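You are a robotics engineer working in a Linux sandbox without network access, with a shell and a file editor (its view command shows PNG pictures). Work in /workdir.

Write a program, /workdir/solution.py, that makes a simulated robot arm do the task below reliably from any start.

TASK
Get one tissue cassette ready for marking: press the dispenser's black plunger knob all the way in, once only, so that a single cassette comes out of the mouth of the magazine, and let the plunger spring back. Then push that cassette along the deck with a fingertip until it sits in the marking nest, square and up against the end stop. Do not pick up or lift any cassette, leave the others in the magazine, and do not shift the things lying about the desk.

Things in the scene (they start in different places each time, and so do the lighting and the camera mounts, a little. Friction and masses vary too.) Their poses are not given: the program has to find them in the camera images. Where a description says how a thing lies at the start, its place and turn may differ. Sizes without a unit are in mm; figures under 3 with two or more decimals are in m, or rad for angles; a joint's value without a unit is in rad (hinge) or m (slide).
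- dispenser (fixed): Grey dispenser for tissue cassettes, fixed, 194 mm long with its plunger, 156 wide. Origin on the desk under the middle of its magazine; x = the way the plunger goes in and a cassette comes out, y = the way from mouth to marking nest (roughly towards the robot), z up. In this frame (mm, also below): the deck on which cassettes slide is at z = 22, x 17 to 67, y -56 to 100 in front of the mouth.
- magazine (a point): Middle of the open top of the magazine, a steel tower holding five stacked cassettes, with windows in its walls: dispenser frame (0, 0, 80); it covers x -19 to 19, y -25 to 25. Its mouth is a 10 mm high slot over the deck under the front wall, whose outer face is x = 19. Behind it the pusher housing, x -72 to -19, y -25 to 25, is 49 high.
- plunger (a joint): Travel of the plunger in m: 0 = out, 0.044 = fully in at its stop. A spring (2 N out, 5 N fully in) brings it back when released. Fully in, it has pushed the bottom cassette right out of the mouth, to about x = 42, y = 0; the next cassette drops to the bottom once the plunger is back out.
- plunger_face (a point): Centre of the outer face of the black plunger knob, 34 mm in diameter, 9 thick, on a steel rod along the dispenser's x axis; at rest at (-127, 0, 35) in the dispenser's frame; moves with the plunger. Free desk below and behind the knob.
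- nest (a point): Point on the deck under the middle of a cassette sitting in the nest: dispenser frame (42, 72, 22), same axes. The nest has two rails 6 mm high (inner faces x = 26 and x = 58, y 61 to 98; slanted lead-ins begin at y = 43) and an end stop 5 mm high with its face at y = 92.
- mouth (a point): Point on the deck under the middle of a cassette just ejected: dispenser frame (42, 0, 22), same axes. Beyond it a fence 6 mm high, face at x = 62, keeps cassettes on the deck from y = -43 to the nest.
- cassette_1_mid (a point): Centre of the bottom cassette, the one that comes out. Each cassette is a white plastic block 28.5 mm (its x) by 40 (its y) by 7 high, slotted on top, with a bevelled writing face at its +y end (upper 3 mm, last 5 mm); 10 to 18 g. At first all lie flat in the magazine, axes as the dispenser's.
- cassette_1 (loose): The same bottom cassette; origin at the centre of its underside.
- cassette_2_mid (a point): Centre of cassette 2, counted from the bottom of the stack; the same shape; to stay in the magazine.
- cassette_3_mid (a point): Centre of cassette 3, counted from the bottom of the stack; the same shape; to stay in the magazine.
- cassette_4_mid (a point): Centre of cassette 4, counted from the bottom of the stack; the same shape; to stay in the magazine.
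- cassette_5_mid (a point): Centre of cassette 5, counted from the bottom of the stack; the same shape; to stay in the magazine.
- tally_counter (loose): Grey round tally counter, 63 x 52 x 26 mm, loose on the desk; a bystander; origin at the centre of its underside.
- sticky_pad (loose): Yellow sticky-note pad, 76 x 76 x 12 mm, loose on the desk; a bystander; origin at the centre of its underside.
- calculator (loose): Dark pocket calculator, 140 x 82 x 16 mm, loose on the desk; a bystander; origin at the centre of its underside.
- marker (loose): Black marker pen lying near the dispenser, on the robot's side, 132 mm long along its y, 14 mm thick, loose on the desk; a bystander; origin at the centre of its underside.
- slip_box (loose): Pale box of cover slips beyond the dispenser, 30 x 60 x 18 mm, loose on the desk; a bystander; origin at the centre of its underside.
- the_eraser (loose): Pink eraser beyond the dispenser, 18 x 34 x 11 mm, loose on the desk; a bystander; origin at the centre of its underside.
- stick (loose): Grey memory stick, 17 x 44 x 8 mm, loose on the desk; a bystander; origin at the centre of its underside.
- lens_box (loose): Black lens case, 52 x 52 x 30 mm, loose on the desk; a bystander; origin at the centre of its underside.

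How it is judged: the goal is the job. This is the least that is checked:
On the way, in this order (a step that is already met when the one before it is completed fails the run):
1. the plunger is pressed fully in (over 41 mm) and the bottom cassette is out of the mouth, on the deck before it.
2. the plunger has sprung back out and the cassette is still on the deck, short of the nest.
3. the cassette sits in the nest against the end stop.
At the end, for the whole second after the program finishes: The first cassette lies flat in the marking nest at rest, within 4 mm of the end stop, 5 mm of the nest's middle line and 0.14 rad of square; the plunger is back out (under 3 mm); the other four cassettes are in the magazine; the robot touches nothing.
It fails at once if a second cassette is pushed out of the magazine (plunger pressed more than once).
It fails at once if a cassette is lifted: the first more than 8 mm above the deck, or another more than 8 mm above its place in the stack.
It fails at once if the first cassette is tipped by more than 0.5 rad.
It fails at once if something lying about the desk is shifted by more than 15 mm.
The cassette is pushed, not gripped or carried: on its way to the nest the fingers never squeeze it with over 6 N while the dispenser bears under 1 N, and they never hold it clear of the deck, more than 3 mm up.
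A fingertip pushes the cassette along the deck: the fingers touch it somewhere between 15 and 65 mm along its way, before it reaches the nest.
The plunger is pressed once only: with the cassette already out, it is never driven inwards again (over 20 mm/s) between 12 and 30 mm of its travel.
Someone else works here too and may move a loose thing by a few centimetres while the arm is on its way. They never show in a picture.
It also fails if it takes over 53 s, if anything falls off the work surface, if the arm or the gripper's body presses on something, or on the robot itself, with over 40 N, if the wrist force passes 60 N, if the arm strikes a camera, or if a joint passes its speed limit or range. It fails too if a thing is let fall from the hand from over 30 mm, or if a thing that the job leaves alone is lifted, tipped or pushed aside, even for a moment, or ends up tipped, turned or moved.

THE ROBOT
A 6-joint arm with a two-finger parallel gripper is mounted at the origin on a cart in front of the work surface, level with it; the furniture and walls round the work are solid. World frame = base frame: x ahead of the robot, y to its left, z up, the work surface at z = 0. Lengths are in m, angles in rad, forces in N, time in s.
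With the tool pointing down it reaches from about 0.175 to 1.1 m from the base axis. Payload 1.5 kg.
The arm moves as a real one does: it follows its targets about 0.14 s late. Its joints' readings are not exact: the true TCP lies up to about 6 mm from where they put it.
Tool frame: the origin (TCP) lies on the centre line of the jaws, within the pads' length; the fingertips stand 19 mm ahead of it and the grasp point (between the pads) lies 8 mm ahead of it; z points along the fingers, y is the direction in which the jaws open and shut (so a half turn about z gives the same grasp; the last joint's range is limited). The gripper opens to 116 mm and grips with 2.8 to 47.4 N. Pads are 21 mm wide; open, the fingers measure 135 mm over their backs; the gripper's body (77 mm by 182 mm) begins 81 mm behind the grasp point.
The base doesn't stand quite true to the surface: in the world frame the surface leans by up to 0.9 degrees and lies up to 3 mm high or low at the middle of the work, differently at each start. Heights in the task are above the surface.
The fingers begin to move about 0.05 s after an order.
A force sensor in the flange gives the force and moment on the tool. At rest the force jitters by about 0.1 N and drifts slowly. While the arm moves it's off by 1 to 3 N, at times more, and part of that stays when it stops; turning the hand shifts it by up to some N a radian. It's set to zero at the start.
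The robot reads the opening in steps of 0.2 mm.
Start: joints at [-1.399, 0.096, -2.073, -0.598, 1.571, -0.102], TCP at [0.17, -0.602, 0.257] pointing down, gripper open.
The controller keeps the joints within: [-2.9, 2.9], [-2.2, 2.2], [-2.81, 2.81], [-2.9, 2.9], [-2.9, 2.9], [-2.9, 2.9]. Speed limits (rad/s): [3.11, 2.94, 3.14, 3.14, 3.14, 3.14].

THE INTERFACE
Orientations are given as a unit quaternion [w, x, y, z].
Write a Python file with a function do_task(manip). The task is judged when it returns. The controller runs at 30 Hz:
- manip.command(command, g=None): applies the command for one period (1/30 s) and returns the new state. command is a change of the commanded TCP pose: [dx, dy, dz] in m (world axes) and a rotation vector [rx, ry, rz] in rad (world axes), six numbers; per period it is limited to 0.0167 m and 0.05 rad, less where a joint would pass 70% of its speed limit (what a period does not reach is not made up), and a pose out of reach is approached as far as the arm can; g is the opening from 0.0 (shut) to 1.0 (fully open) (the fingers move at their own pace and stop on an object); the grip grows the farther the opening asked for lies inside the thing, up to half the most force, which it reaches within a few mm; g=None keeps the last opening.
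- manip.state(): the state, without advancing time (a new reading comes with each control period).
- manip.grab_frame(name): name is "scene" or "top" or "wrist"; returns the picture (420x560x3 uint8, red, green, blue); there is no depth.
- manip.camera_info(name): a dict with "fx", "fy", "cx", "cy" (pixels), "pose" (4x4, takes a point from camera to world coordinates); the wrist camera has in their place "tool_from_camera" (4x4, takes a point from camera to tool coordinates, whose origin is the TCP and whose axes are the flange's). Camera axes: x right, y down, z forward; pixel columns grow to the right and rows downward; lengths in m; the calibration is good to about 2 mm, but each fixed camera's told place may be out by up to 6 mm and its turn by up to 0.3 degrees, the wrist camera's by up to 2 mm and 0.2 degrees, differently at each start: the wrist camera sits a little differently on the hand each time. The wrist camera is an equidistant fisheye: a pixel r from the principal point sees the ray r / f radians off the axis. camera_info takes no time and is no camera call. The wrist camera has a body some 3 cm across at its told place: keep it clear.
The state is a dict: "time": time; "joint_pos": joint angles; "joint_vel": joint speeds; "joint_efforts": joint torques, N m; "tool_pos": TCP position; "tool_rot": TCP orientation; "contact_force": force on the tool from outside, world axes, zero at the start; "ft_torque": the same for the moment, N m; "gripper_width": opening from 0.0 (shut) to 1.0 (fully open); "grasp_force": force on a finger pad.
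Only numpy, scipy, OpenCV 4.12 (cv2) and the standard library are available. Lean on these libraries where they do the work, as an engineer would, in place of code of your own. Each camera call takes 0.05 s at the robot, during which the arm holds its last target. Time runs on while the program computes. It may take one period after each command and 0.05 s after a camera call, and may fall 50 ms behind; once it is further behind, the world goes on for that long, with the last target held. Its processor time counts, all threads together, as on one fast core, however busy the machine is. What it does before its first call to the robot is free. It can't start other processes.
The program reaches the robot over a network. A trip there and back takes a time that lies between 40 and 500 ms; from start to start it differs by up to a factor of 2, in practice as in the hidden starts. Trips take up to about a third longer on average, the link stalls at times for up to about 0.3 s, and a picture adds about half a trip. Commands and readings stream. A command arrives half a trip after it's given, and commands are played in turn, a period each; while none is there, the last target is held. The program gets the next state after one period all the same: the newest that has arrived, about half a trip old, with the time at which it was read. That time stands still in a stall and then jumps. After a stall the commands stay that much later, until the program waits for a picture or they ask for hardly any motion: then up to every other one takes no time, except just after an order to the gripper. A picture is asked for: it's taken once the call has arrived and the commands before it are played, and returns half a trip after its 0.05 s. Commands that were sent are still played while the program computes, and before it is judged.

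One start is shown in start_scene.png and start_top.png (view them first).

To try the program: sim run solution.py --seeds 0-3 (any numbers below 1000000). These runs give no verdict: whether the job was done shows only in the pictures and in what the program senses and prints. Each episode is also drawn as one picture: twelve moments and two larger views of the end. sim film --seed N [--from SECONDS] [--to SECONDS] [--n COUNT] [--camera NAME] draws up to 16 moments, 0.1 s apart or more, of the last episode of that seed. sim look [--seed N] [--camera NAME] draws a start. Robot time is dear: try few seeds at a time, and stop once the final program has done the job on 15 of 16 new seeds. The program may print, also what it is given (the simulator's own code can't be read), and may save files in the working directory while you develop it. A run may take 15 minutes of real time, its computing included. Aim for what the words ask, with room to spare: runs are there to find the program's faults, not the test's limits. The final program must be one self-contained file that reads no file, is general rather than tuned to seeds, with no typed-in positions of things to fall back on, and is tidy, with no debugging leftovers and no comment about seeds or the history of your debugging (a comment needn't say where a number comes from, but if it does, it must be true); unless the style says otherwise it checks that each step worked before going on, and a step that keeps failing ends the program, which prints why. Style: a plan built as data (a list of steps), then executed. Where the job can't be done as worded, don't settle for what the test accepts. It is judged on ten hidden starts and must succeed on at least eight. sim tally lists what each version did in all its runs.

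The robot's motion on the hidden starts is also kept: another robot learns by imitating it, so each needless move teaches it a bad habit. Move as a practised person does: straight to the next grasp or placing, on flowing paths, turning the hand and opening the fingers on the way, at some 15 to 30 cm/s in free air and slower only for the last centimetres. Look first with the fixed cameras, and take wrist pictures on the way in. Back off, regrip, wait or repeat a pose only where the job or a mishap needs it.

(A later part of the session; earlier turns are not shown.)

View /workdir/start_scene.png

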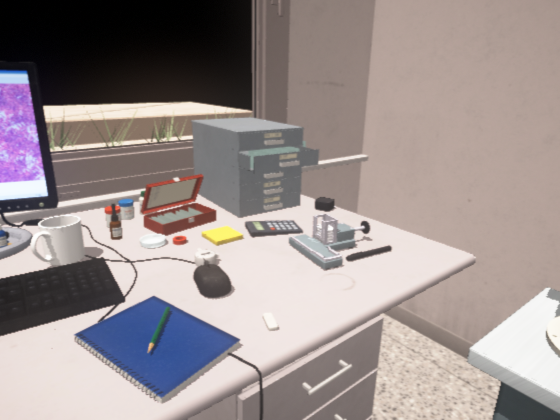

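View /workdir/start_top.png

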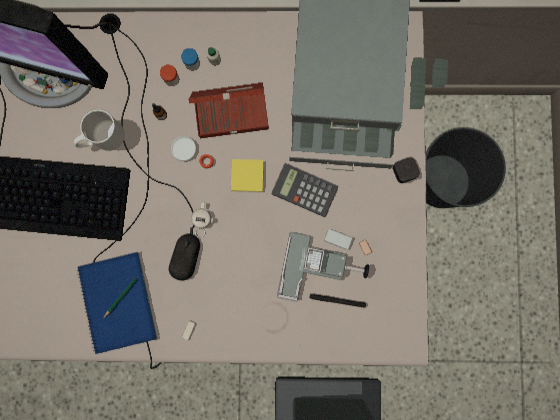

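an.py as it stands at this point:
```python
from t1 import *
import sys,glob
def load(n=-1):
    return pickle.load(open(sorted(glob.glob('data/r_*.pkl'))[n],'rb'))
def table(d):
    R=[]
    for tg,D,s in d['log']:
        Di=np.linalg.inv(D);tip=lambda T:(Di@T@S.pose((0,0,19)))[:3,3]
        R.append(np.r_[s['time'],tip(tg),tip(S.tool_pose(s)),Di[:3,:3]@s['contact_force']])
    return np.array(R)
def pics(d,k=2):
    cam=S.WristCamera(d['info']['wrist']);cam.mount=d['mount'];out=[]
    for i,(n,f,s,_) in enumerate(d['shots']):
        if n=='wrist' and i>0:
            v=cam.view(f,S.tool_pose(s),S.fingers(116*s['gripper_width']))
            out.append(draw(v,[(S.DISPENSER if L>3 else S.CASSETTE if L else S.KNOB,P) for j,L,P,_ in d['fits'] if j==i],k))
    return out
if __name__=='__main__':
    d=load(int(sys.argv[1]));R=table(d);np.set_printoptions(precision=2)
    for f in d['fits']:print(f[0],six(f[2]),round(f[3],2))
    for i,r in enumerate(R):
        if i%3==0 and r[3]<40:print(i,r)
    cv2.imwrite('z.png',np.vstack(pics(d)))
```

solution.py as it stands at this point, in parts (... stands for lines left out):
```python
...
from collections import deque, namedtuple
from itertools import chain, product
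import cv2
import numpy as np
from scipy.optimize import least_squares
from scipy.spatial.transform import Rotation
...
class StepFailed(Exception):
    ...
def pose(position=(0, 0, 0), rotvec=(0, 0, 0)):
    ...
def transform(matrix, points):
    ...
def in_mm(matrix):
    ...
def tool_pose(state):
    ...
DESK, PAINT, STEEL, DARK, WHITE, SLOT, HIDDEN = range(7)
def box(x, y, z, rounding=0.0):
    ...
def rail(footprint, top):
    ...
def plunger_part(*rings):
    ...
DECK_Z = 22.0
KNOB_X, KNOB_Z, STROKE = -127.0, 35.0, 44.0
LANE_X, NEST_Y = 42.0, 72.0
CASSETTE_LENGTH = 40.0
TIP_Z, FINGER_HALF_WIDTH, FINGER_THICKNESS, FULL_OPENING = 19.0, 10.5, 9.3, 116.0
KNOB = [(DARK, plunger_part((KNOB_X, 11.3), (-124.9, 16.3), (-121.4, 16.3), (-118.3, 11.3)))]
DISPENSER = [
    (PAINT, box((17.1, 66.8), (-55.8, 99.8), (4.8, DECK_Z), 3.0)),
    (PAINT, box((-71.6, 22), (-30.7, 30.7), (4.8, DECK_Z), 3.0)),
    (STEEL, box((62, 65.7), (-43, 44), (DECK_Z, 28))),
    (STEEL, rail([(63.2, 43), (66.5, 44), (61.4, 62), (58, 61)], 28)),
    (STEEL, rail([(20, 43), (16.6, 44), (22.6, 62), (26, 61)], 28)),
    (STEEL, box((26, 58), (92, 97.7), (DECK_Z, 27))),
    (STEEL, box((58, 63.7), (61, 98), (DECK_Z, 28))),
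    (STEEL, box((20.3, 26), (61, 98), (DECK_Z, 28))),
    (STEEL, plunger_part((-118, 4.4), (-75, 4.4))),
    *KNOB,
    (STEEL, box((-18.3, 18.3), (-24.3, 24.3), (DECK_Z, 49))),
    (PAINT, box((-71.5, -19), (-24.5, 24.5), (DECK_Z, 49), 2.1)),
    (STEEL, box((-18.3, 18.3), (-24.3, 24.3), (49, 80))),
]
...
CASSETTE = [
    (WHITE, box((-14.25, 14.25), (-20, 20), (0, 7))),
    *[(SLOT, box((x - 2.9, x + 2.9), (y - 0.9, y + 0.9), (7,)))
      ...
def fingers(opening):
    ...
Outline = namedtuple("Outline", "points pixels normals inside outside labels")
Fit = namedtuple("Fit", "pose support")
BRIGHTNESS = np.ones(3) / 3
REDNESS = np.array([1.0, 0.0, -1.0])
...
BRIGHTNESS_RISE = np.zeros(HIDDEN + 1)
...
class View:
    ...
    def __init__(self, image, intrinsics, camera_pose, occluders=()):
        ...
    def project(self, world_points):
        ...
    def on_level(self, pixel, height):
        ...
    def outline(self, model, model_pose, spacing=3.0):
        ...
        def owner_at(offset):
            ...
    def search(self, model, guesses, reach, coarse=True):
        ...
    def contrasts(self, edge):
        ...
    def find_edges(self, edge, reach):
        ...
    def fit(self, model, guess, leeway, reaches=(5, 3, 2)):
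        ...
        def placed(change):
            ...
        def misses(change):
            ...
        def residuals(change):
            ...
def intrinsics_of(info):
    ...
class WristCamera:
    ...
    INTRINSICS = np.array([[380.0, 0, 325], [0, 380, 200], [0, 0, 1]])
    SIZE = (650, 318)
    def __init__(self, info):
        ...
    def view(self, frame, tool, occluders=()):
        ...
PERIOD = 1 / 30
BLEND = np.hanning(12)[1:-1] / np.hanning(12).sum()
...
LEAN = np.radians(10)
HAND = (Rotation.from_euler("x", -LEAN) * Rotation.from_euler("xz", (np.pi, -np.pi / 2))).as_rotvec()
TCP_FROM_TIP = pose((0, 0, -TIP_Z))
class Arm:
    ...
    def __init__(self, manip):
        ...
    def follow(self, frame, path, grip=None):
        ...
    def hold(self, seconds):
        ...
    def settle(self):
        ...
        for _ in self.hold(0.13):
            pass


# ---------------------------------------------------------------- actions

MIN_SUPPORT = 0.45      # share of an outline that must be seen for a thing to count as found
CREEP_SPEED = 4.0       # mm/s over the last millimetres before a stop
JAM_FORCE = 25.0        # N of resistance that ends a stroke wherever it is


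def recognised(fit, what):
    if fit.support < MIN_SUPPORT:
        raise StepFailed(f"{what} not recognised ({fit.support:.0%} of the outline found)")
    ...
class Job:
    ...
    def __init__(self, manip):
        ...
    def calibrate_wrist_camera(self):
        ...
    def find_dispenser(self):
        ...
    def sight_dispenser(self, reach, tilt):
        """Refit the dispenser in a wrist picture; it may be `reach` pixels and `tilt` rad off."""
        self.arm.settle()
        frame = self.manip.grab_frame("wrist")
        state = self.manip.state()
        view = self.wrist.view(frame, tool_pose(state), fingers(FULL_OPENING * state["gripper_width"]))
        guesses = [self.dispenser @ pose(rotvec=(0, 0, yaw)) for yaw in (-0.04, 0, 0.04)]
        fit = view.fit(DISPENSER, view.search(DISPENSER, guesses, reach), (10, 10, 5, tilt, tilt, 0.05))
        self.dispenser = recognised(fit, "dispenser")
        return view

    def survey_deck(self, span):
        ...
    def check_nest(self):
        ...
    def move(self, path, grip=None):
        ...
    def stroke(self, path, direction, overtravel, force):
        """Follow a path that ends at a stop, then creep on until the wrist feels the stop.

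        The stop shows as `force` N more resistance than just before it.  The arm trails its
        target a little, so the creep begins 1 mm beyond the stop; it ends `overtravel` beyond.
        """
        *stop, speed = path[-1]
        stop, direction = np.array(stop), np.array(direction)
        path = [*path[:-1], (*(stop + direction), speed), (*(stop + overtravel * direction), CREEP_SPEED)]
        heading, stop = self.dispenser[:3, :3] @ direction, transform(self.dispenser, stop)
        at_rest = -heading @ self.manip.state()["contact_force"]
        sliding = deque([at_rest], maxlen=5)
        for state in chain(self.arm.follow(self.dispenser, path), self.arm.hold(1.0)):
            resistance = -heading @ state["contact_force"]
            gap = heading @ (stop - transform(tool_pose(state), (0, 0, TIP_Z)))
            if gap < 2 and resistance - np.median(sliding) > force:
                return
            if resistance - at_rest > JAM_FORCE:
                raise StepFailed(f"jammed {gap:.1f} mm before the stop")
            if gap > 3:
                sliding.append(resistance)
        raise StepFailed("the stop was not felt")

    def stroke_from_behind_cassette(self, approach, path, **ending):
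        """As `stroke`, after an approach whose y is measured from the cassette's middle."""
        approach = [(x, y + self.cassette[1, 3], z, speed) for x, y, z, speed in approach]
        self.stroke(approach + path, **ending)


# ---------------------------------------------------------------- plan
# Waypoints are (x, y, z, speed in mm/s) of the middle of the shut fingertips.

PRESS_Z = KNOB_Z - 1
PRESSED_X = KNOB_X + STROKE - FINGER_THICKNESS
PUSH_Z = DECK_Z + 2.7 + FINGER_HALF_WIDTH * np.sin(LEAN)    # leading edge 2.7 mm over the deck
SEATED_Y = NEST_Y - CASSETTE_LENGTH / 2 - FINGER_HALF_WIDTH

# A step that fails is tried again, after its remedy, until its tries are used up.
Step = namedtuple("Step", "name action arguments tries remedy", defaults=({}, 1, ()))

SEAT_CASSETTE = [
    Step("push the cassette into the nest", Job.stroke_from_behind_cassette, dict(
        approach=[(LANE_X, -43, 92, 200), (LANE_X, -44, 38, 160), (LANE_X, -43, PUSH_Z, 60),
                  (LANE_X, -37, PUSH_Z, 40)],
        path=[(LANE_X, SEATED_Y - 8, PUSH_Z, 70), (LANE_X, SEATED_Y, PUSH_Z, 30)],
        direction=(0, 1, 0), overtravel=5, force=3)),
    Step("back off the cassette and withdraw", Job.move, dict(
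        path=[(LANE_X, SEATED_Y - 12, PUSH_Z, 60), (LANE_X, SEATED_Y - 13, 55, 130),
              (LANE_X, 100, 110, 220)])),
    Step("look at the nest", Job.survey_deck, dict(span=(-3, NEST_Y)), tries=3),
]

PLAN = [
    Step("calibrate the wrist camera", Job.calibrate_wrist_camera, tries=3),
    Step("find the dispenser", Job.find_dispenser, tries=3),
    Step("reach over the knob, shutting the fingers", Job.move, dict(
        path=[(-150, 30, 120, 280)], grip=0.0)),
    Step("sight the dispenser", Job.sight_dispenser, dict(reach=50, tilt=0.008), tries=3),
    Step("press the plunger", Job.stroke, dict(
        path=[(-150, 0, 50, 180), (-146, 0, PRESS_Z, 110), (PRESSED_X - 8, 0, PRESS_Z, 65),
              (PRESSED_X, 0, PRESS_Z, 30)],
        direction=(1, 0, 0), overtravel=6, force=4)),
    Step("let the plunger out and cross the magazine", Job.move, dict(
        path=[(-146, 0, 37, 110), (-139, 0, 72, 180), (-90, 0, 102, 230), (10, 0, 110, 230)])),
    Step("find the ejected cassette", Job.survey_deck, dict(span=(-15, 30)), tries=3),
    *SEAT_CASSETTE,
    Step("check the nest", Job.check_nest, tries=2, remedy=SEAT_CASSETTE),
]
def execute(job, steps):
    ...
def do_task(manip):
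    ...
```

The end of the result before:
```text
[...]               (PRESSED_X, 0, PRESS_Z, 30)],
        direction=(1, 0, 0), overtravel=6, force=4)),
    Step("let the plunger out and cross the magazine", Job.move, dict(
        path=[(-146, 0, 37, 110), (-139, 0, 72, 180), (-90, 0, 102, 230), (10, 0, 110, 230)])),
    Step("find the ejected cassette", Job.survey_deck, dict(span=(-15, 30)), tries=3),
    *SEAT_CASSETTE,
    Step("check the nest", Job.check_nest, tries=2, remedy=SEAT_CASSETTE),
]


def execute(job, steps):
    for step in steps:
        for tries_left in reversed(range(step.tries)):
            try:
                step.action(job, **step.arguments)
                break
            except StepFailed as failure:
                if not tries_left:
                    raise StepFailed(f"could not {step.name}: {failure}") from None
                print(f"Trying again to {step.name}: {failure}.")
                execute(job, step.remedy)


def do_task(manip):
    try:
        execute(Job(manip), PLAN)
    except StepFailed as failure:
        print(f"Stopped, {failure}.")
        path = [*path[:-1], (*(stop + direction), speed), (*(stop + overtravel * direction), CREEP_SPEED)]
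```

```bash
cd /workdir; python3 -c "
from an import *
np.set_printoptions(precision=1)
d=load(-4);R=table(d);A=R[d['shots'][3][3]:d['shots'][4][3]];print(A[-46:-14])"
python3 - <<'E'
s=open('/workdir/solution.py').read()
def rep(a,b):
    global s
    assert s.count(a)==1,a
    s=s.replace(a,b)
rep("overtravel=6,","overtravel=9,");rep("overtravel=5,","overtravel=7,")
rep("""        path = [*path[:-1], (*(stop + direction), speed), (*(stop + overtravel * direction), CREEP_SPEED)]
""","""        path = [*path[:-1], (*(stop + direction), speed),
                (*(stop + overtravel * direction), CREEP_SPEED)]
""")
rep("""        state = self.manip.state()
        view =""","""        state = self.manip.state()
        if np.abs(state["joint_vel"]).max() > STILL_SPEED:
            raise StepFailed("the arm was still moving")
        view =""")
rep("CREEP_SPEED = 4.0 ","STILL_SPEED = 0.12      # rad/s of a joint below which a picture's pose can be trusted\nCREEP_SPEED = 4.0 ")
open('/workdir/solution.py','w').write(s)
E
sed -n '1,/^# -* motion/p' solution.py
```

```text
[[11.1 42.  44.3 26.5 41.6 42.5 27.6 -0.4 -2.  -0.2]
 [11.2 42.  44.4 26.5 41.6 42.6 27.7 -0.4 -2.4  0.2]
 [11.2 42.  44.6 26.5 41.6 42.6 27.7 -0.5 -2.7  0.3]
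 [11.2 42.  44.7 26.5 41.6 42.6 27.8 -0.5 -3.3  0.3]
 [11.2 42.  44.8 26.5 41.6 42.6 27.9 -0.9 -3.6  0.3]
 [11.3 42.  44.8 26.5 41.6 42.7 27.9 -0.5 -3.9  0.3]
 [11.3 42.  44.7 26.5 41.6 42.7 28.  -0.9 -4.9  0.5]
 [11.3 42.  44.3 26.5 41.6 42.7 28.1 -0.6 -5.   0.4]
 [11.4 42.  43.7 26.5 41.6 42.8 28.2 -0.9 -5.7  0.4]
 [11.4 42.  42.7 26.5 41.6 42.8 28.2 -0.9 -6.4  0.5]
 [11.4 42.  41.3 26.5 41.6 42.8 28.3 -0.9 -6.3  0.7]
 [11.5 42.  39.7 26.5 41.6 42.8 28.4 -0.9 -6.4  0.7]
 [11.5 42.  37.8 26.5 41.6 42.8 28.4 -1.  -6.2  0.4]
 [11.6 42.  35.9 26.7 41.6 42.8 28.3 -1.  -6.5  0.5]
 [11.6 42.  34.1 27.1 41.6 42.8 28.3 -0.8 -6.4  0.3]
 [11.6 42.  32.5 28.1 41.6 42.8 28.4 -1.  -6.2  0.6]
 [11.6 42.  31.2 29.8 41.6 42.8 28.4 -1.  -6.4  0.4]
 [11.7 42.  30.2 32.2 41.6 42.8 28.4 -1.  -6.3  0.7]
 [11.7 42.  29.6 35.3 41.8 42.5 28.4 -0.4 -1.   0.2]
 [11.7 42.  29.2 39.1 41.8 42.4 28.2 -0.1 -0.1  0.3]
 [11.7 42.  29.3 43.2 41.8 42.4 28.2 -0.1 -0.1  0.3]
 [11.7 42.  30.  47.5 41.8 42.4 28.2 -0.1 -0.1  0.3]
 [11.7 42.  31.6 51.9 41.8 42.4 28.2 -0.1 -0.1  0.3]
 [11.7 42.  34.2 56.3 41.8 42.4 28.2 -0.1 -0.1  0.3]
 [11.7 42.  37.8 60.7 41.8 42.4 28.2 -0.1 -0.1  0.3]
 [11.9 42.  42.4 65.1 43.  33.8 32.   0.2 -0.3 -1. ]
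 [12.  42.  47.7 69.6 43.  32.6 33.4 -0.  -0.3 -0.8]
 [12.  42.  53.3 74.1 43.  31.1 35.2  0.3 -0.8  0. ]
 [12.  42.  59.1 78.5 42.8 30.6 35.9  0.   0.1 -0.2]
 [12.1 42.  64.9 83.  42.5 30.6 37.  -0.1  0.6 -0.8]
 [12.1 42.  70.7 87.5 42.2 30.6 38.5 -0.4  0.2 -0.9]
 [12.2 42.  76.5 91.9 42.1 30.3 41.2 -0.4 -0.3 -1. ]]
"""Eject one tissue cassette from the dispenser and slide it into the marking nest.

The top camera finds the dispenser roughly; wrist pictures then fix it relative to the
fingers by fitting the outlines of a solid model.  The shut fingers do both the pressing
and the pushing, and each stroke ends when the wrist feels the stop.  PLAN lists the steps.

Models and waypoints are in mm in the dispenser's frame; poses are 4x4 matrices in mm.
"""
from collections import deque, namedtuple
from itertools import chain, product

import cv2
import numpy as np
from scipy.optimize import least_squares
from scipy.spatial.transform import Rotation

cv2.setNumThreads(1)


class StepFailed(Exception):
    """A step did not have the effect that it should have."""


# ---------------------------------------------------------------- geometry

def pose(position=(0, 0, 0), rotvec=(0, 0, 0)):
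    matrix = np.eye(4)
    matrix[:3, :3] = Rotation.from_rotvec(rotvec).as_matrix()
    matrix[:3, 3] = position
    return matrix


def transform(matrix, points):
    return np.asarray(points, float) @ matrix[:3, :3].T + matrix[:3, 3]


def in_mm(matrix):
    matrix = np.array(matrix, float)
    matrix[:3, 3] *= 1000
    return matrix


def tool_pose(state):
    rotvec = Rotation.from_quat(np.roll(state["tool_rot"], -1)).as_rotvec()
    return pose(1000 * np.asarray(state["tool_pos"]), rotvec)


# ---------------------------------------------------------------- solid models
# A model is a list of convex solids (material, corner points), in drawing order.

DESK, PAINT, STEEL, DARK, WHITE, SLOT, HIDDEN = range(7)


def box(x, y, z, rounding=0.0):
    corners = np.array(list(product(x, y, z)), float)
    if not rounding:
        return corners
    outward = np.sign(corners - corners.mean(axis=0))
    fan = np.array(list(product((0, 1), repeat=3))[1:], float)
    fan /= np.linalg.norm(fan, axis=1, keepdims=True)
    return (corners[:, None] + rounding * outward[:, None] * (fan - 1)).reshape(-1, 3)


def rail(footprint, top):
    return np.array([(x, y, z) for x, y in footprint for z in (DECK_Z, top)], float)


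def plunger_part(*rings):
    """A solid of revolution about the plunger's axis, from (x, radius) pairs."""
    turn = np.linspace(0, 2 * np.pi, 24, endpoint=False)
    return np.array([(x, r * np.cos(a), KNOB_Z + r * np.sin(a)) for x, r in rings for a in turn])


DECK_Z = 22.0
KNOB_X, KNOB_Z, STROKE = -127.0, 35.0, 44.0
LANE_X, NEST_Y = 42.0, 72.0
CASSETTE_LENGTH = 40.0
TIP_Z, FINGER_HALF_WIDTH, FINGER_THICKNESS, FULL_OPENING = 19.0, 10.5, 9.3, 116.0

KNOB = [(DARK, plunger_part((KNOB_X, 11.3), (-124.9, 16.3), (-121.4, 16.3), (-118.3, 11.3)))]
DISPENSER = [
    (PAINT, box((17.1, 66.8), (-55.8, 99.8), (4.8, DECK_Z), 3.0)),
    (PAINT, box((-71.6, 22), (-30.7, 30.7), (4.8, DECK_Z), 3.0)),
    (STEEL, box((62, 65.7), (-43, 44), (DECK_Z, 28))),
    (STEEL, rail([(63.2, 43), (66.5, 44), (61.4, 62), (58, 61)], 28)),
    (STEEL, rail([(20, 43), (16.6, 44), (22.6, 62), (26, 61)], 28)),
    (STEEL, box((26, 58), (92, 97.7), (DECK_Z, 27))),
    (STEEL, box((58, 63.7), (61, 98), (DECK_Z, 28))),
    (STEEL, box((20.3, 26), (61, 98), (DECK_Z, 28))),
    (STEEL, plunger_part((-118, 4.4), (-75, 4.4))),
    *KNOB,
    (STEEL, box((-18.3, 18.3), (-24.3, 24.3), (DECK_Z, 49))),
    (PAINT, box((-71.5, -19), (-24.5, 24.5), (DECK_Z, 49), 2.1)),
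    (STEEL, box((-18.3, 18.3), (-24.3, 24.3), (49, 80))),
]
# The bevelled end is masked: in the nest it is easily confused with the bright end stop.
CASSETTE = [
    (WHITE, box((-14.25, 14.25), (-20, 20), (0, 7))),
    *[(SLOT, box((x - 2.9, x + 2.9), (y - 0.9, y + 0.9), (7,)))
      for x in (-8, 0, 8) for y in np.linspace(-15, 7, 5)],
    (HIDDEN, box((-20, 20), (14, 26), (0, 7))),
]


def fingers(opening):
    """Both fingers with their pads, in the tool frame."""
    solids = []
    for side in (-1, 1):
        face, back = side * opening / 2, side * (opening / 2 + FINGER_THICKNESS)
        inner, width = face + side * 3, (-FINGER_HALF_WIDTH, FINGER_HALF_WIDTH)
        solids.append((DARK, box((-9.5, 9.5), (face, inner), (-38, TIP_Z - 1))))
        solids.append((DARK, np.vstack([box(width, (inner, back), (TIP_Z,)),
                                        box(width, (inner, back + side * 2), (-68,))])))
    return solids


# ---------------------------------------------------------------- vision

Outline = namedtuple("Outline", "points pixels normals inside outside labels")
Fit = namedtuple("Fit", "pose support")

BRIGHTNESS = np.ones(3) / 3
REDNESS = np.array([1.0, 0.0, -1.0])
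# Usual rise in log brightness from a material to its surroundings; 0 where colour tells better.
BRIGHTNESS_RISE = np.zeros(HIDDEN + 1)
BRIGHTNESS_RISE[[DARK, WHITE, SLOT]] = 0.7, -0.4, 0.15


class View:
    """A pinhole picture, in which models are found by their outlines.

    Colours are kept as logarithms, so that differences between the channels ignore shadows.
    """

    def __init__(self, image, intrinsics, camera_pose, occluders=()):
        self.log = np.log(cv2.GaussianBlur(image.astype(np.float32), (0, 0), 0.6) + 4)
        self.intrinsics = intrinsics
        self.camera_pose = camera_pose
        self.camera_from_world = np.linalg.inv(camera_pose)
        self.hidden = np.zeros(image.shape[:2], np.uint8)
        for corners in occluders:
            cv2.fillConvexPoly(self.hidden, cv2.convexHull(np.int32(self.project(corners))), 1)
        self.hidden = cv2.dilate(self.hidden, np.ones((7, 7), np.uint8))
        self.hidden[[0, -1]] = self.hidden[:, [0, -1]] = 1

    def project(self, world_points):
        rays = transform(self.camera_from_world, world_points) @ self.intrinsics.T
        return rays[:, :2] / rays[:, 2:]

    def on_level(self, pixel, height):
        """The world point at this height that is seen at this pixel."""
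        origin = self.camera_pose[:3, 3]
        ray = self.camera_pose[:3, :3] @ np.linalg.solve(self.intrinsics, [*pixel, 1])
        return origin + ray * (height - origin[2]) / ray[2]

    def outline(self, model, model_pose, spacing=3.0):
        """Points of the model where the picture should change from one material to another."""
        owners = np.zeros_like(self.hidden)
        samples = []
        for index, (_, corners) in enumerate(model, 1):
            pixels = self.project(transform(model_pose, corners))
            hull = cv2.convexHull(np.float32(pixels), returnPoints=False)[:, 0]
            cv2.fillConvexPoly(owners, np.int32(np.rint(16 * pixels[hull])), index, shift=4)
            along = pixels[np.roll(hull, -1)] - pixels[hull]
            lengths = np.linalg.norm(along, axis=1)
            ends = np.cumsum(lengths)
            arc = np.arange(spacing / 2, ends[-1], spacing)
            side = np.searchsorted(ends, arc)
            share = ((ends[side] - arc) / lengths[side])[:, None]
            points = share * corners[hull[side]] + (1 - share) * corners[np.roll(hull, -1)[side]]
            normals = along[side, ::-1] * (1, -1) / lengths[side, None]
            samples.append((points, normals, np.full(len(arc), index)))
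        points, normals, owner = map(np.concatenate, zip(*samples))
        pixels = self.project(transform(model_pose, points))
        owners[self.hidden > 0] = len(model) + 1
        materials = np.array([DESK, *(material for material, _ in model), HIDDEN], np.uint8)

        def owner_at(offset):
            column, row = np.clip(np.rint(pixels + offset * normals), 0,
                                  np.array(owners.shape[::-1]) - 1).astype(int).T
            return owners[row, column]

        inside, outside = materials[owner], materials[owner_at(2.0)]
        visible = (owner_at(-1.0) == owner) & (owner_at(2.0) < owner) & (inside != HIDDEN)
        keep = visible & (inside != outside)
        return Outline(points[keep], pixels[keep], normals[keep], inside[keep], outside[keep],
                       materials[owners])

    def search(self, model, guesses, reach, coarse=True):
        """The best of the guessed poses, each shifted sideways by up to `reach` pixels."""
        scale, log = (2, cv2.pyrDown(self.log)) if coarse else (1, self.log)
        slopes = []
        for channel, soft in ((REDNESS, 0.012), (BRIGHTNESS, 0.08)):
            plane = log @ np.float32(channel)
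            slope = np.dstack([cv2.Sobel(plane, -1, *d, scale=1 / 8) for d in ((1, 0), (0, 1))])
            slopes.append(slope / np.sqrt(soft ** 2 + (slope ** 2).sum(axis=2, keepdims=True)))
        margin = reach // scale
        field = cv2.copyMakeBorder(np.dstack(slopes), *[margin] * 4, cv2.BORDER_CONSTANT)
        best_score, best = -np.inf, None
        for guess in guesses:
            edge = self.outline(model, guess, spacing=scale)
            if len(edge.points) == 0:
                continue
            by_colour = np.isin(edge.inside, (PAINT, STEEL)) & (edge.outside == DESK)
            by_brightness = np.sign(BRIGHTNESS_RISE[edge.inside])
            cells = np.rint(edge.pixels / scale).astype(int).clip(0, np.array(log.shape[1::-1]) - 1)
            (left, top), (right, bottom) = cells.min(axis=0), cells.max(axis=0) + 1
            template = np.zeros((bottom - top, right - left, 4), np.float32)
            template[cells[:, 1] - top, cells[:, 0] - left] = np.hstack(
                [edge.normals * by_colour[:, None], edge.normals * by_brightness[:, None]])
            window = field[top:bottom + 2 * margin, left:right + 2 * margin]
            _, score, _, peak = cv2.minMaxLoc(cv2.matchTemplate(window, template, cv2.TM_CCORR))
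            score /= np.count_nonzero(template.any(axis=2)) or 1
            if score > best_score:
                middle = transform(guess, edge.points.mean(axis=0))
                pixel = self.project([middle])[0] + scale * (np.array(peak) - margin)
                best_score, best = score, pose(self.on_level(pixel, middle[2]) - middle) @ guess
        if best is None:
            raise StepFailed("the thing looked for is out of the picture")
        return best

    def contrasts(self, edge):
        """For each outline point, the mix of colour channels that should rise outwards."""
        colours = np.zeros((HIDDEN + 1, 3))
        near = cv2.dilate(np.uint8(np.isin(edge.labels[::2, ::2], (PAINT, STEEL))),
                          np.ones((7, 7), np.uint8)) > 0
        labels, log = edge.labels[::2, ::2][near], self.log[::2, ::2][near]
        for material in (DESK, PAINT, STEEL):
            if np.any(labels == material):
                found = log[labels == material]
                colours[material] = np.median(found - found.mean(axis=1, keepdims=True), axis=0)
        change = colours[edge.outside] - colours[edge.inside]
        mix = change / ((change ** 2).sum(axis=1, keepdims=True) + 0.03 ** 2)
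        rise = BRIGHTNESS_RISE[edge.inside]
        mix[rise != 0] = BRIGHTNESS / rise[rise != 0, None]
        return mix

    def find_edges(self, edge, reach):
        """How far along its normal each point's edge lies, and how clear that edge is (0-1)."""
        steps = np.arange(-reach - 1.5, reach + 1.6, 0.5)
        grid = np.float32(edge.pixels[:, None] + steps[:, None] * edge.normals[:, None])
        profiles = cv2.remap(self.log, grid, None, cv2.INTER_LINEAR, borderMode=cv2.BORDER_REPLICATE)
        signal = np.einsum("nsc,nc->ns", profiles, self.contrasts(edge))
        rise, steps = signal[:, 4:] - signal[:, :-4], steps[2:-2]
        peak = 1 + np.argmax(rise[:, 1:-1], axis=1)
        before, at, after = (rise[np.arange(len(rise)), peak + k] for k in (-1, 0, 1))
        fraction = np.clip((after - before) / np.maximum(4 * at - 2 * before - 2 * after, 1e-6), -1, 1)
        return steps[peak] + 0.5 * fraction, np.clip(2 * at, 0, 1)

    def fit(self, model, guess, leeway, reaches=(5, 3, 2)):
        """Refine a pose; `leeway` is its expected error along and about the model's axes.

        The support is the share of the outline that then lies on a clear edge.
        """
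        def placed(change):
            return guess @ pose(*np.split(change * leeway, 2))

        def misses(change):
            pixels = self.project(transform(placed(change), edge.points))
            return ((pixels - edge.pixels) * edge.normals).sum(axis=1) - offsets

        def residuals(change):
            scaled = clarity * misses(change) * 4 / reach
            return np.r_[0.4 * np.sign(scaled) * np.sqrt(np.log1p(scaled ** 2)), change]

        change = np.zeros(6)
        for reach in reaches:
            edge = self.outline(model, placed(change))
            if len(edge.points) < 10:
                return Fit(guess, 0.0)
            offsets, clarity = self.find_edges(edge, reach)
            change = least_squares(residuals, change, ftol=1e-4, max_nfev=12).x
        return Fit(placed(change), np.mean((np.abs(misses(change)) < 1.2) & (clarity > 0.5)))


def intrinsics_of(info):
    return np.array([[info["fx"], 0, info["cx"]], [0, info["fy"], info["cy"]], [0, 0, 1]])


class WristCamera:
    """The fisheye, straightened into a pinhole picture that ends above the gripper's body."""
    INTRINSICS = np.array([[380.0, 0, 325], [0, 380, 200], [0, 0, 1]])
    SIZE = (650, 318)

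    def __init__(self, info):
        self.mount = in_mm(info["tool_from_camera"])
        self.maps = cv2.fisheye.initUndistortRectifyMap(
            intrinsics_of(info), np.zeros(4), np.eye(3), self.INTRINSICS, self.SIZE, cv2.CV_32FC1)

    def view(self, frame, tool, occluders=()):
        return View(cv2.remap(frame, *self.maps, cv2.INTER_LINEAR), self.INTRINSICS,
                    tool @ self.mount, [transform(tool, corners) for _, corners in occluders])


# ---------------------------------------------------------------- motion
```

```bash
cd /workdir; sim run solution.py --seeds 2000-2007
```

```text
seed 2000: ran (14.62 s, 0.53 s of it while the program computed)
  peaks (forces smoothed over 0.04 s; joint_speed as a share of its limit): {'wrist_N': 11.43, 'joint_speed': 0.22}
  printed:
    The cassette is in the nest: -0.1 mm short of the stop, -0.5 mm aside, -0.001 rad askew.
seed 2001: ran (13.94 s, 0.52 s of it while the program computed)
  peaks (forces smoothed over 0.04 s; joint_speed as a share of its limit): {'wrist_N': 11.59, 'joint_speed': 0.27}
  printed:
    The cassette is in the nest: -0.2 mm short of the stop, -1.4 mm aside, -0.001 rad askew.
seed 2002: ran (13.85 s, 0.53 s of it while the program computed)
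  peaks (forces smoothed over 0.04 s; joint_speed as a share of its limit): {'wrist_N': 16.18, 'joint_speed': 0.28}
  printed:
    The cassette is in the nest: -0.2 mm short of the stop, -1.2 mm aside, -0.001 rad askew.
seed 2003: ran (14.43 s, 0.56 s of it while the program computed)
  peaks (forces smoothed over 0.04 s; joint_speed as a share of its limit): {'wrist_N': 13.87, 'joint_speed': 0.25}
  printed:
    The cassette is in the nest: -0.3 mm short of the stop, -0.4 mm aside, -0.004 rad askew.
seed 2004: ran (14.66 s, 0.53 s of it while the program computed)
  peaks (forces smoothed over 0.04 s; joint_speed as a share of its limit): {'wrist_N': 12.61, 'joint_speed': 0.21}
  printed:
    The cassette is in the nest: -0.0 mm short of the stop, -0.6 mm aside, -0.002 rad askew.
seed 2005: ran (14.27 s, 0.51 s of it while the program computed)
  peaks (forces smoothed over 0.04 s; joint_speed as a share of its limit): {'wrist_N': 16.1, 'joint_speed': 0.26}
  printed:
    The cassette is in the nest: -0.6 mm short of the stop, -1.5 mm aside, 0.002 rad askew.
seed 2006: ran (14.09 s, 0.47 s of it while the program computed)
  peaks (forces smoothed over 0.04 s; joint_speed as a share of its limit): {'wrist_N': 15.44, 'joint_speed': 0.25}
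  printed:
    The cassette is in the nest: -0.3 mm short of the stop, -0.7 mm aside, 0.003 rad askew.
seed 2007: ran (14.03 s, 0.53 s of it while the program computed)
  peaks (forces smoothed over 0.04 s; joint_speed as a share of its limit): {'wrist_N': 13.32, 'joint_speed': 0.25}
  printed:
    The cassette is in the nest: -0.6 mm short of the stop, -1.5 mm aside, -0.001 rad askew.
seed 2000 drawn, picture: /workdir/pics/film_23_2000.png
seed 2001 drawn, picture: /workdir/pics/film_23_2001.png
seed 2002 drawn, picture: /workdir/pics/film_23_2002.png
seed 2003 drawn, picture: /workdir/pics/film_23_2003.png
seed 2004 drawn, picture: /workdir/pics/film_23_2004.png
seed 2005 drawn, picture: /workdir/pics/film_23_2005.png
seed 2006 drawn, picture: /workdir/pics/film_23_2006.png
seed 2007 drawn, picture: /workdir/pics/film_23_2007.png
8 run
```

```bash
cd /workdir; sim run solution.py --seeds 2008-2015 | grep -v drawn; sim tally; python3 -c "
import cv2,glob,numpy as np
i=[cv2.imread(glob.glob(f'pics/film_*_{s}.png')[0])[715:985,200:600] for s in range(2000,2016)]
cv2.imwrite('z.png',np.vstack([np.hstack(i[k:k+4]) for k in (0,4,8,12)]))"; sim film --seed 2005 --from 4.3 --to 13 --n 16 --camera wrist
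```

View /workdir/z.png

```text
seed 2008: ran (13.72 s, 0.51 s of it while the program computed)
  peaks (forces smoothed over 0.04 s; joint_speed as a share of its limit): {'wrist_N': 12.79, 'joint_speed': 0.21}
  printed:
    The cassette is in the nest: -0.3 mm short of the stop, -0.7 mm aside, 0.003 rad askew.
seed 2009: ran (13.87 s, 0.53 s of it while the program computed)
  peaks (forces smoothed over 0.04 s; joint_speed as a share of its limit): {'wrist_N': 15.68, 'joint_speed': 0.23}
  printed:
    The cassette is in the nest: -0.3 mm short of the stop, -0.6 mm aside, 0.002 rad askew.
seed 2010: ran (13.81 s, 0.49 s of it while the program computed)
  peaks (forces smoothed over 0.04 s; joint_speed as a share of its limit): {'wrist_N': 16.48, 'joint_speed': 0.23}
  printed:
    The cassette is in the nest: -0.5 mm short of the stop, -0.9 mm aside, 0.006 rad askew.
seed 2011: ran (13.99 s, 0.47 s of it while the program computed)
  peaks (forces smoothed over 0.04 s; joint_speed as a share of its limit): {'wrist_N': 15.28, 'joint_speed': 0.26}
  printed:
    The cassette is in the nest: -0.2 mm short of the stop, -0.7 mm aside, -0.003 rad askew.
seed 2012: ran (14.12 s, 0.53 s of it while the program computed)
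  peaks (forces smoothed over 0.04 s; joint_speed as a share of its limit): {'wrist_N': 13.49, 'joint_speed': 0.27}
  printed:
    The cassette is in the nest: -0.2 mm short of the stop, -0.2 mm aside, -0.001 rad askew.
seed 2013: ran (14.05 s, 0.47 s of it while the program computed)
  peaks (forces smoothed over 0.04 s; joint_speed as a share of its limit): {'wrist_N': 15.33, 'joint_speed': 0.26}
  printed:
    The cassette is in the nest: -0.3 mm short of the stop, -1.5 mm aside, 0.004 rad askew.
seed 2014: ran (13.85 s, 0.53 s of it while the program computed)
  peaks (forces smoothed over 0.04 s; joint_speed as a share of its limit): {'wrist_N': 12.68, 'joint_speed': 0.22}
  printed:
    The cassette is in the nest: -0.3 mm short of the stop, -1.5 mm aside, -0.000 rad askew.
seed 2015: ran (14.12 s, 0.43 s of it while the program computed)
  peaks (forces smoothed over 0.04 s; joint_speed as a share of its limit): {'wrist_N': 12.28, 'joint_speed': 0.24}
  printed:
    The cassette is in the nest: -0.4 mm short of the stop, -1.4 mm aside, 0.002 rad askew.
8 run
version 1, probe.py: 1 runs, on seeds 1; peak wrist force 0 N, highest fall 0 mm, largest shift of a thing to be left alone 0 mm
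version 2, probe2.py: 1 runs, on seeds 1; peak wrist force 1 N, highest fall 0 mm, largest shift of a thing to be left alone 0 mm
version 3, dev_run.py: 1 runs, on seeds 1; peak wrist force 21 N, highest fall 1 mm, largest shift of a thing to be left alone 0 mm
version 4, dev_run.py: 4 runs, on seeds 2,5,9,11; peak wrist force 17 N, highest fall 3 mm, largest shift of a thing to be left alone 0 mm
version 5, dev_run.py: 4 runs, on seeds 11,23,28,41; peak wrist force 20 N, highest fall 1 mm, largest shift of a thing to be left alone 0 mm
version 6, dev_run.py: 4 runs, on seeds 100-103; peak wrist force 20 N, highest fall 0 mm, largest shift of a thing to be left alone 0 mm
version 7, solution.py as it stands: 16 runs, on seeds 2000-2015; peak wrist force 16 N, highest fall 1 mm, largest shift of a thing to be left alone 0 mm
picture: /workdir/pics/part_1_2005.png
```

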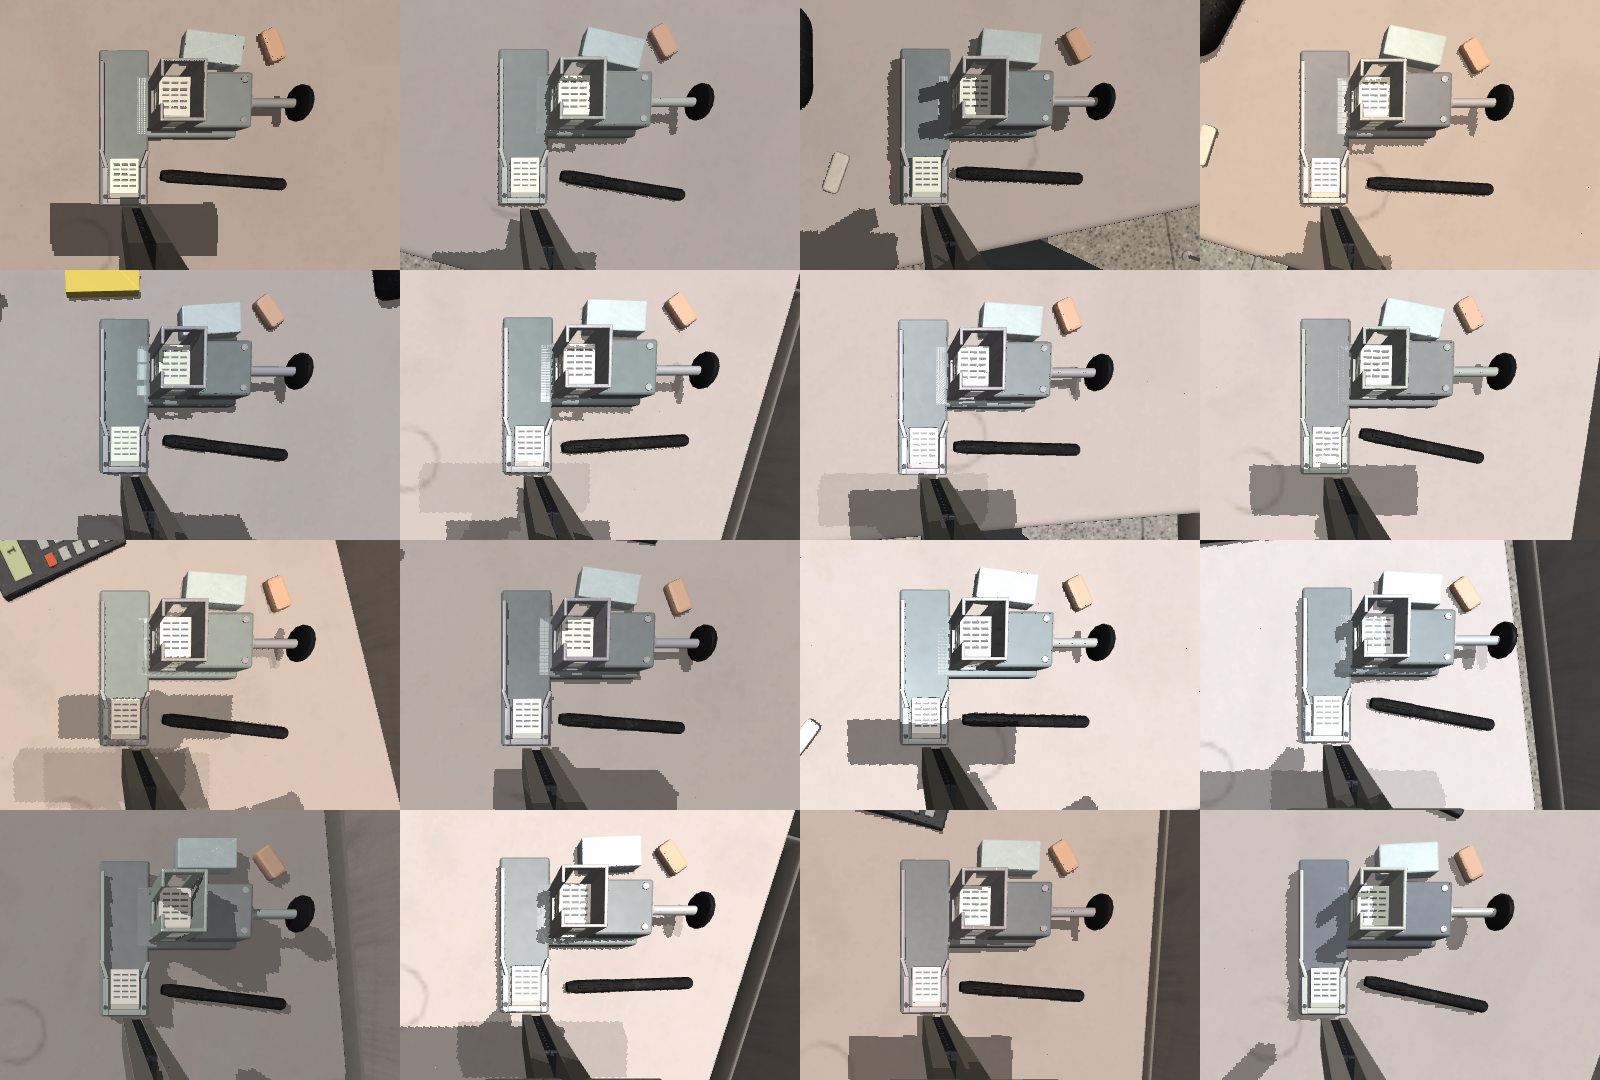

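View /workdir/pics/part_1_2005.png

```bash
cd /workdir; mkdir -p dev; mv probe*.py dev.py m1.py t[123].py an.py summ.py replay.py bundle.py rec.py dev_run.py z*.png data dev/; rm -rf __pycache__; ls; grep -n -i "seed\|open(" solution.py; sim tally | tail -1
```

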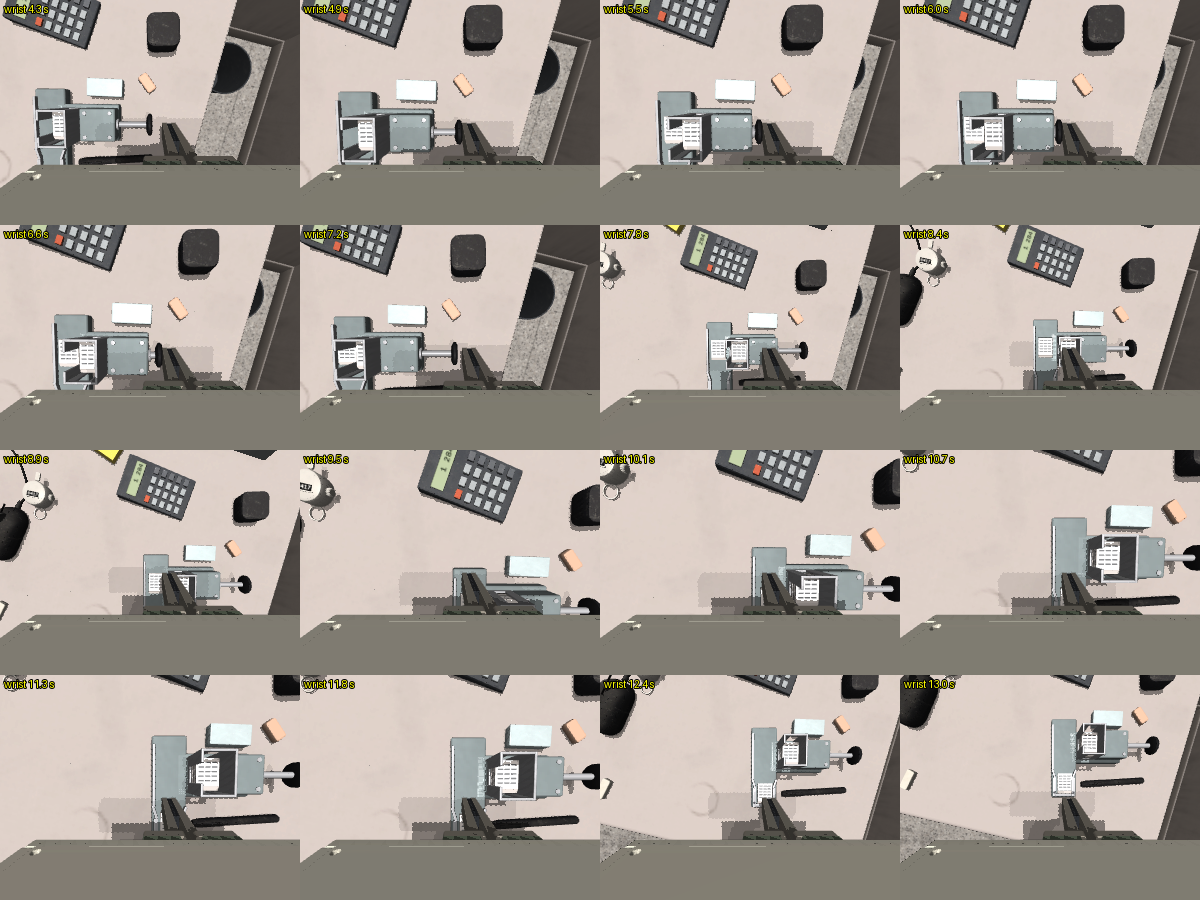

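```text
dev
pics
solution.py
start_scene.png
start_top.png
version 7, solution.py as it stands: 16 runs, on seeds 2000-2015; peak wrist force 16 N, highest fall 1 mm, largest shift of a thing to be left alone 0 mm
```

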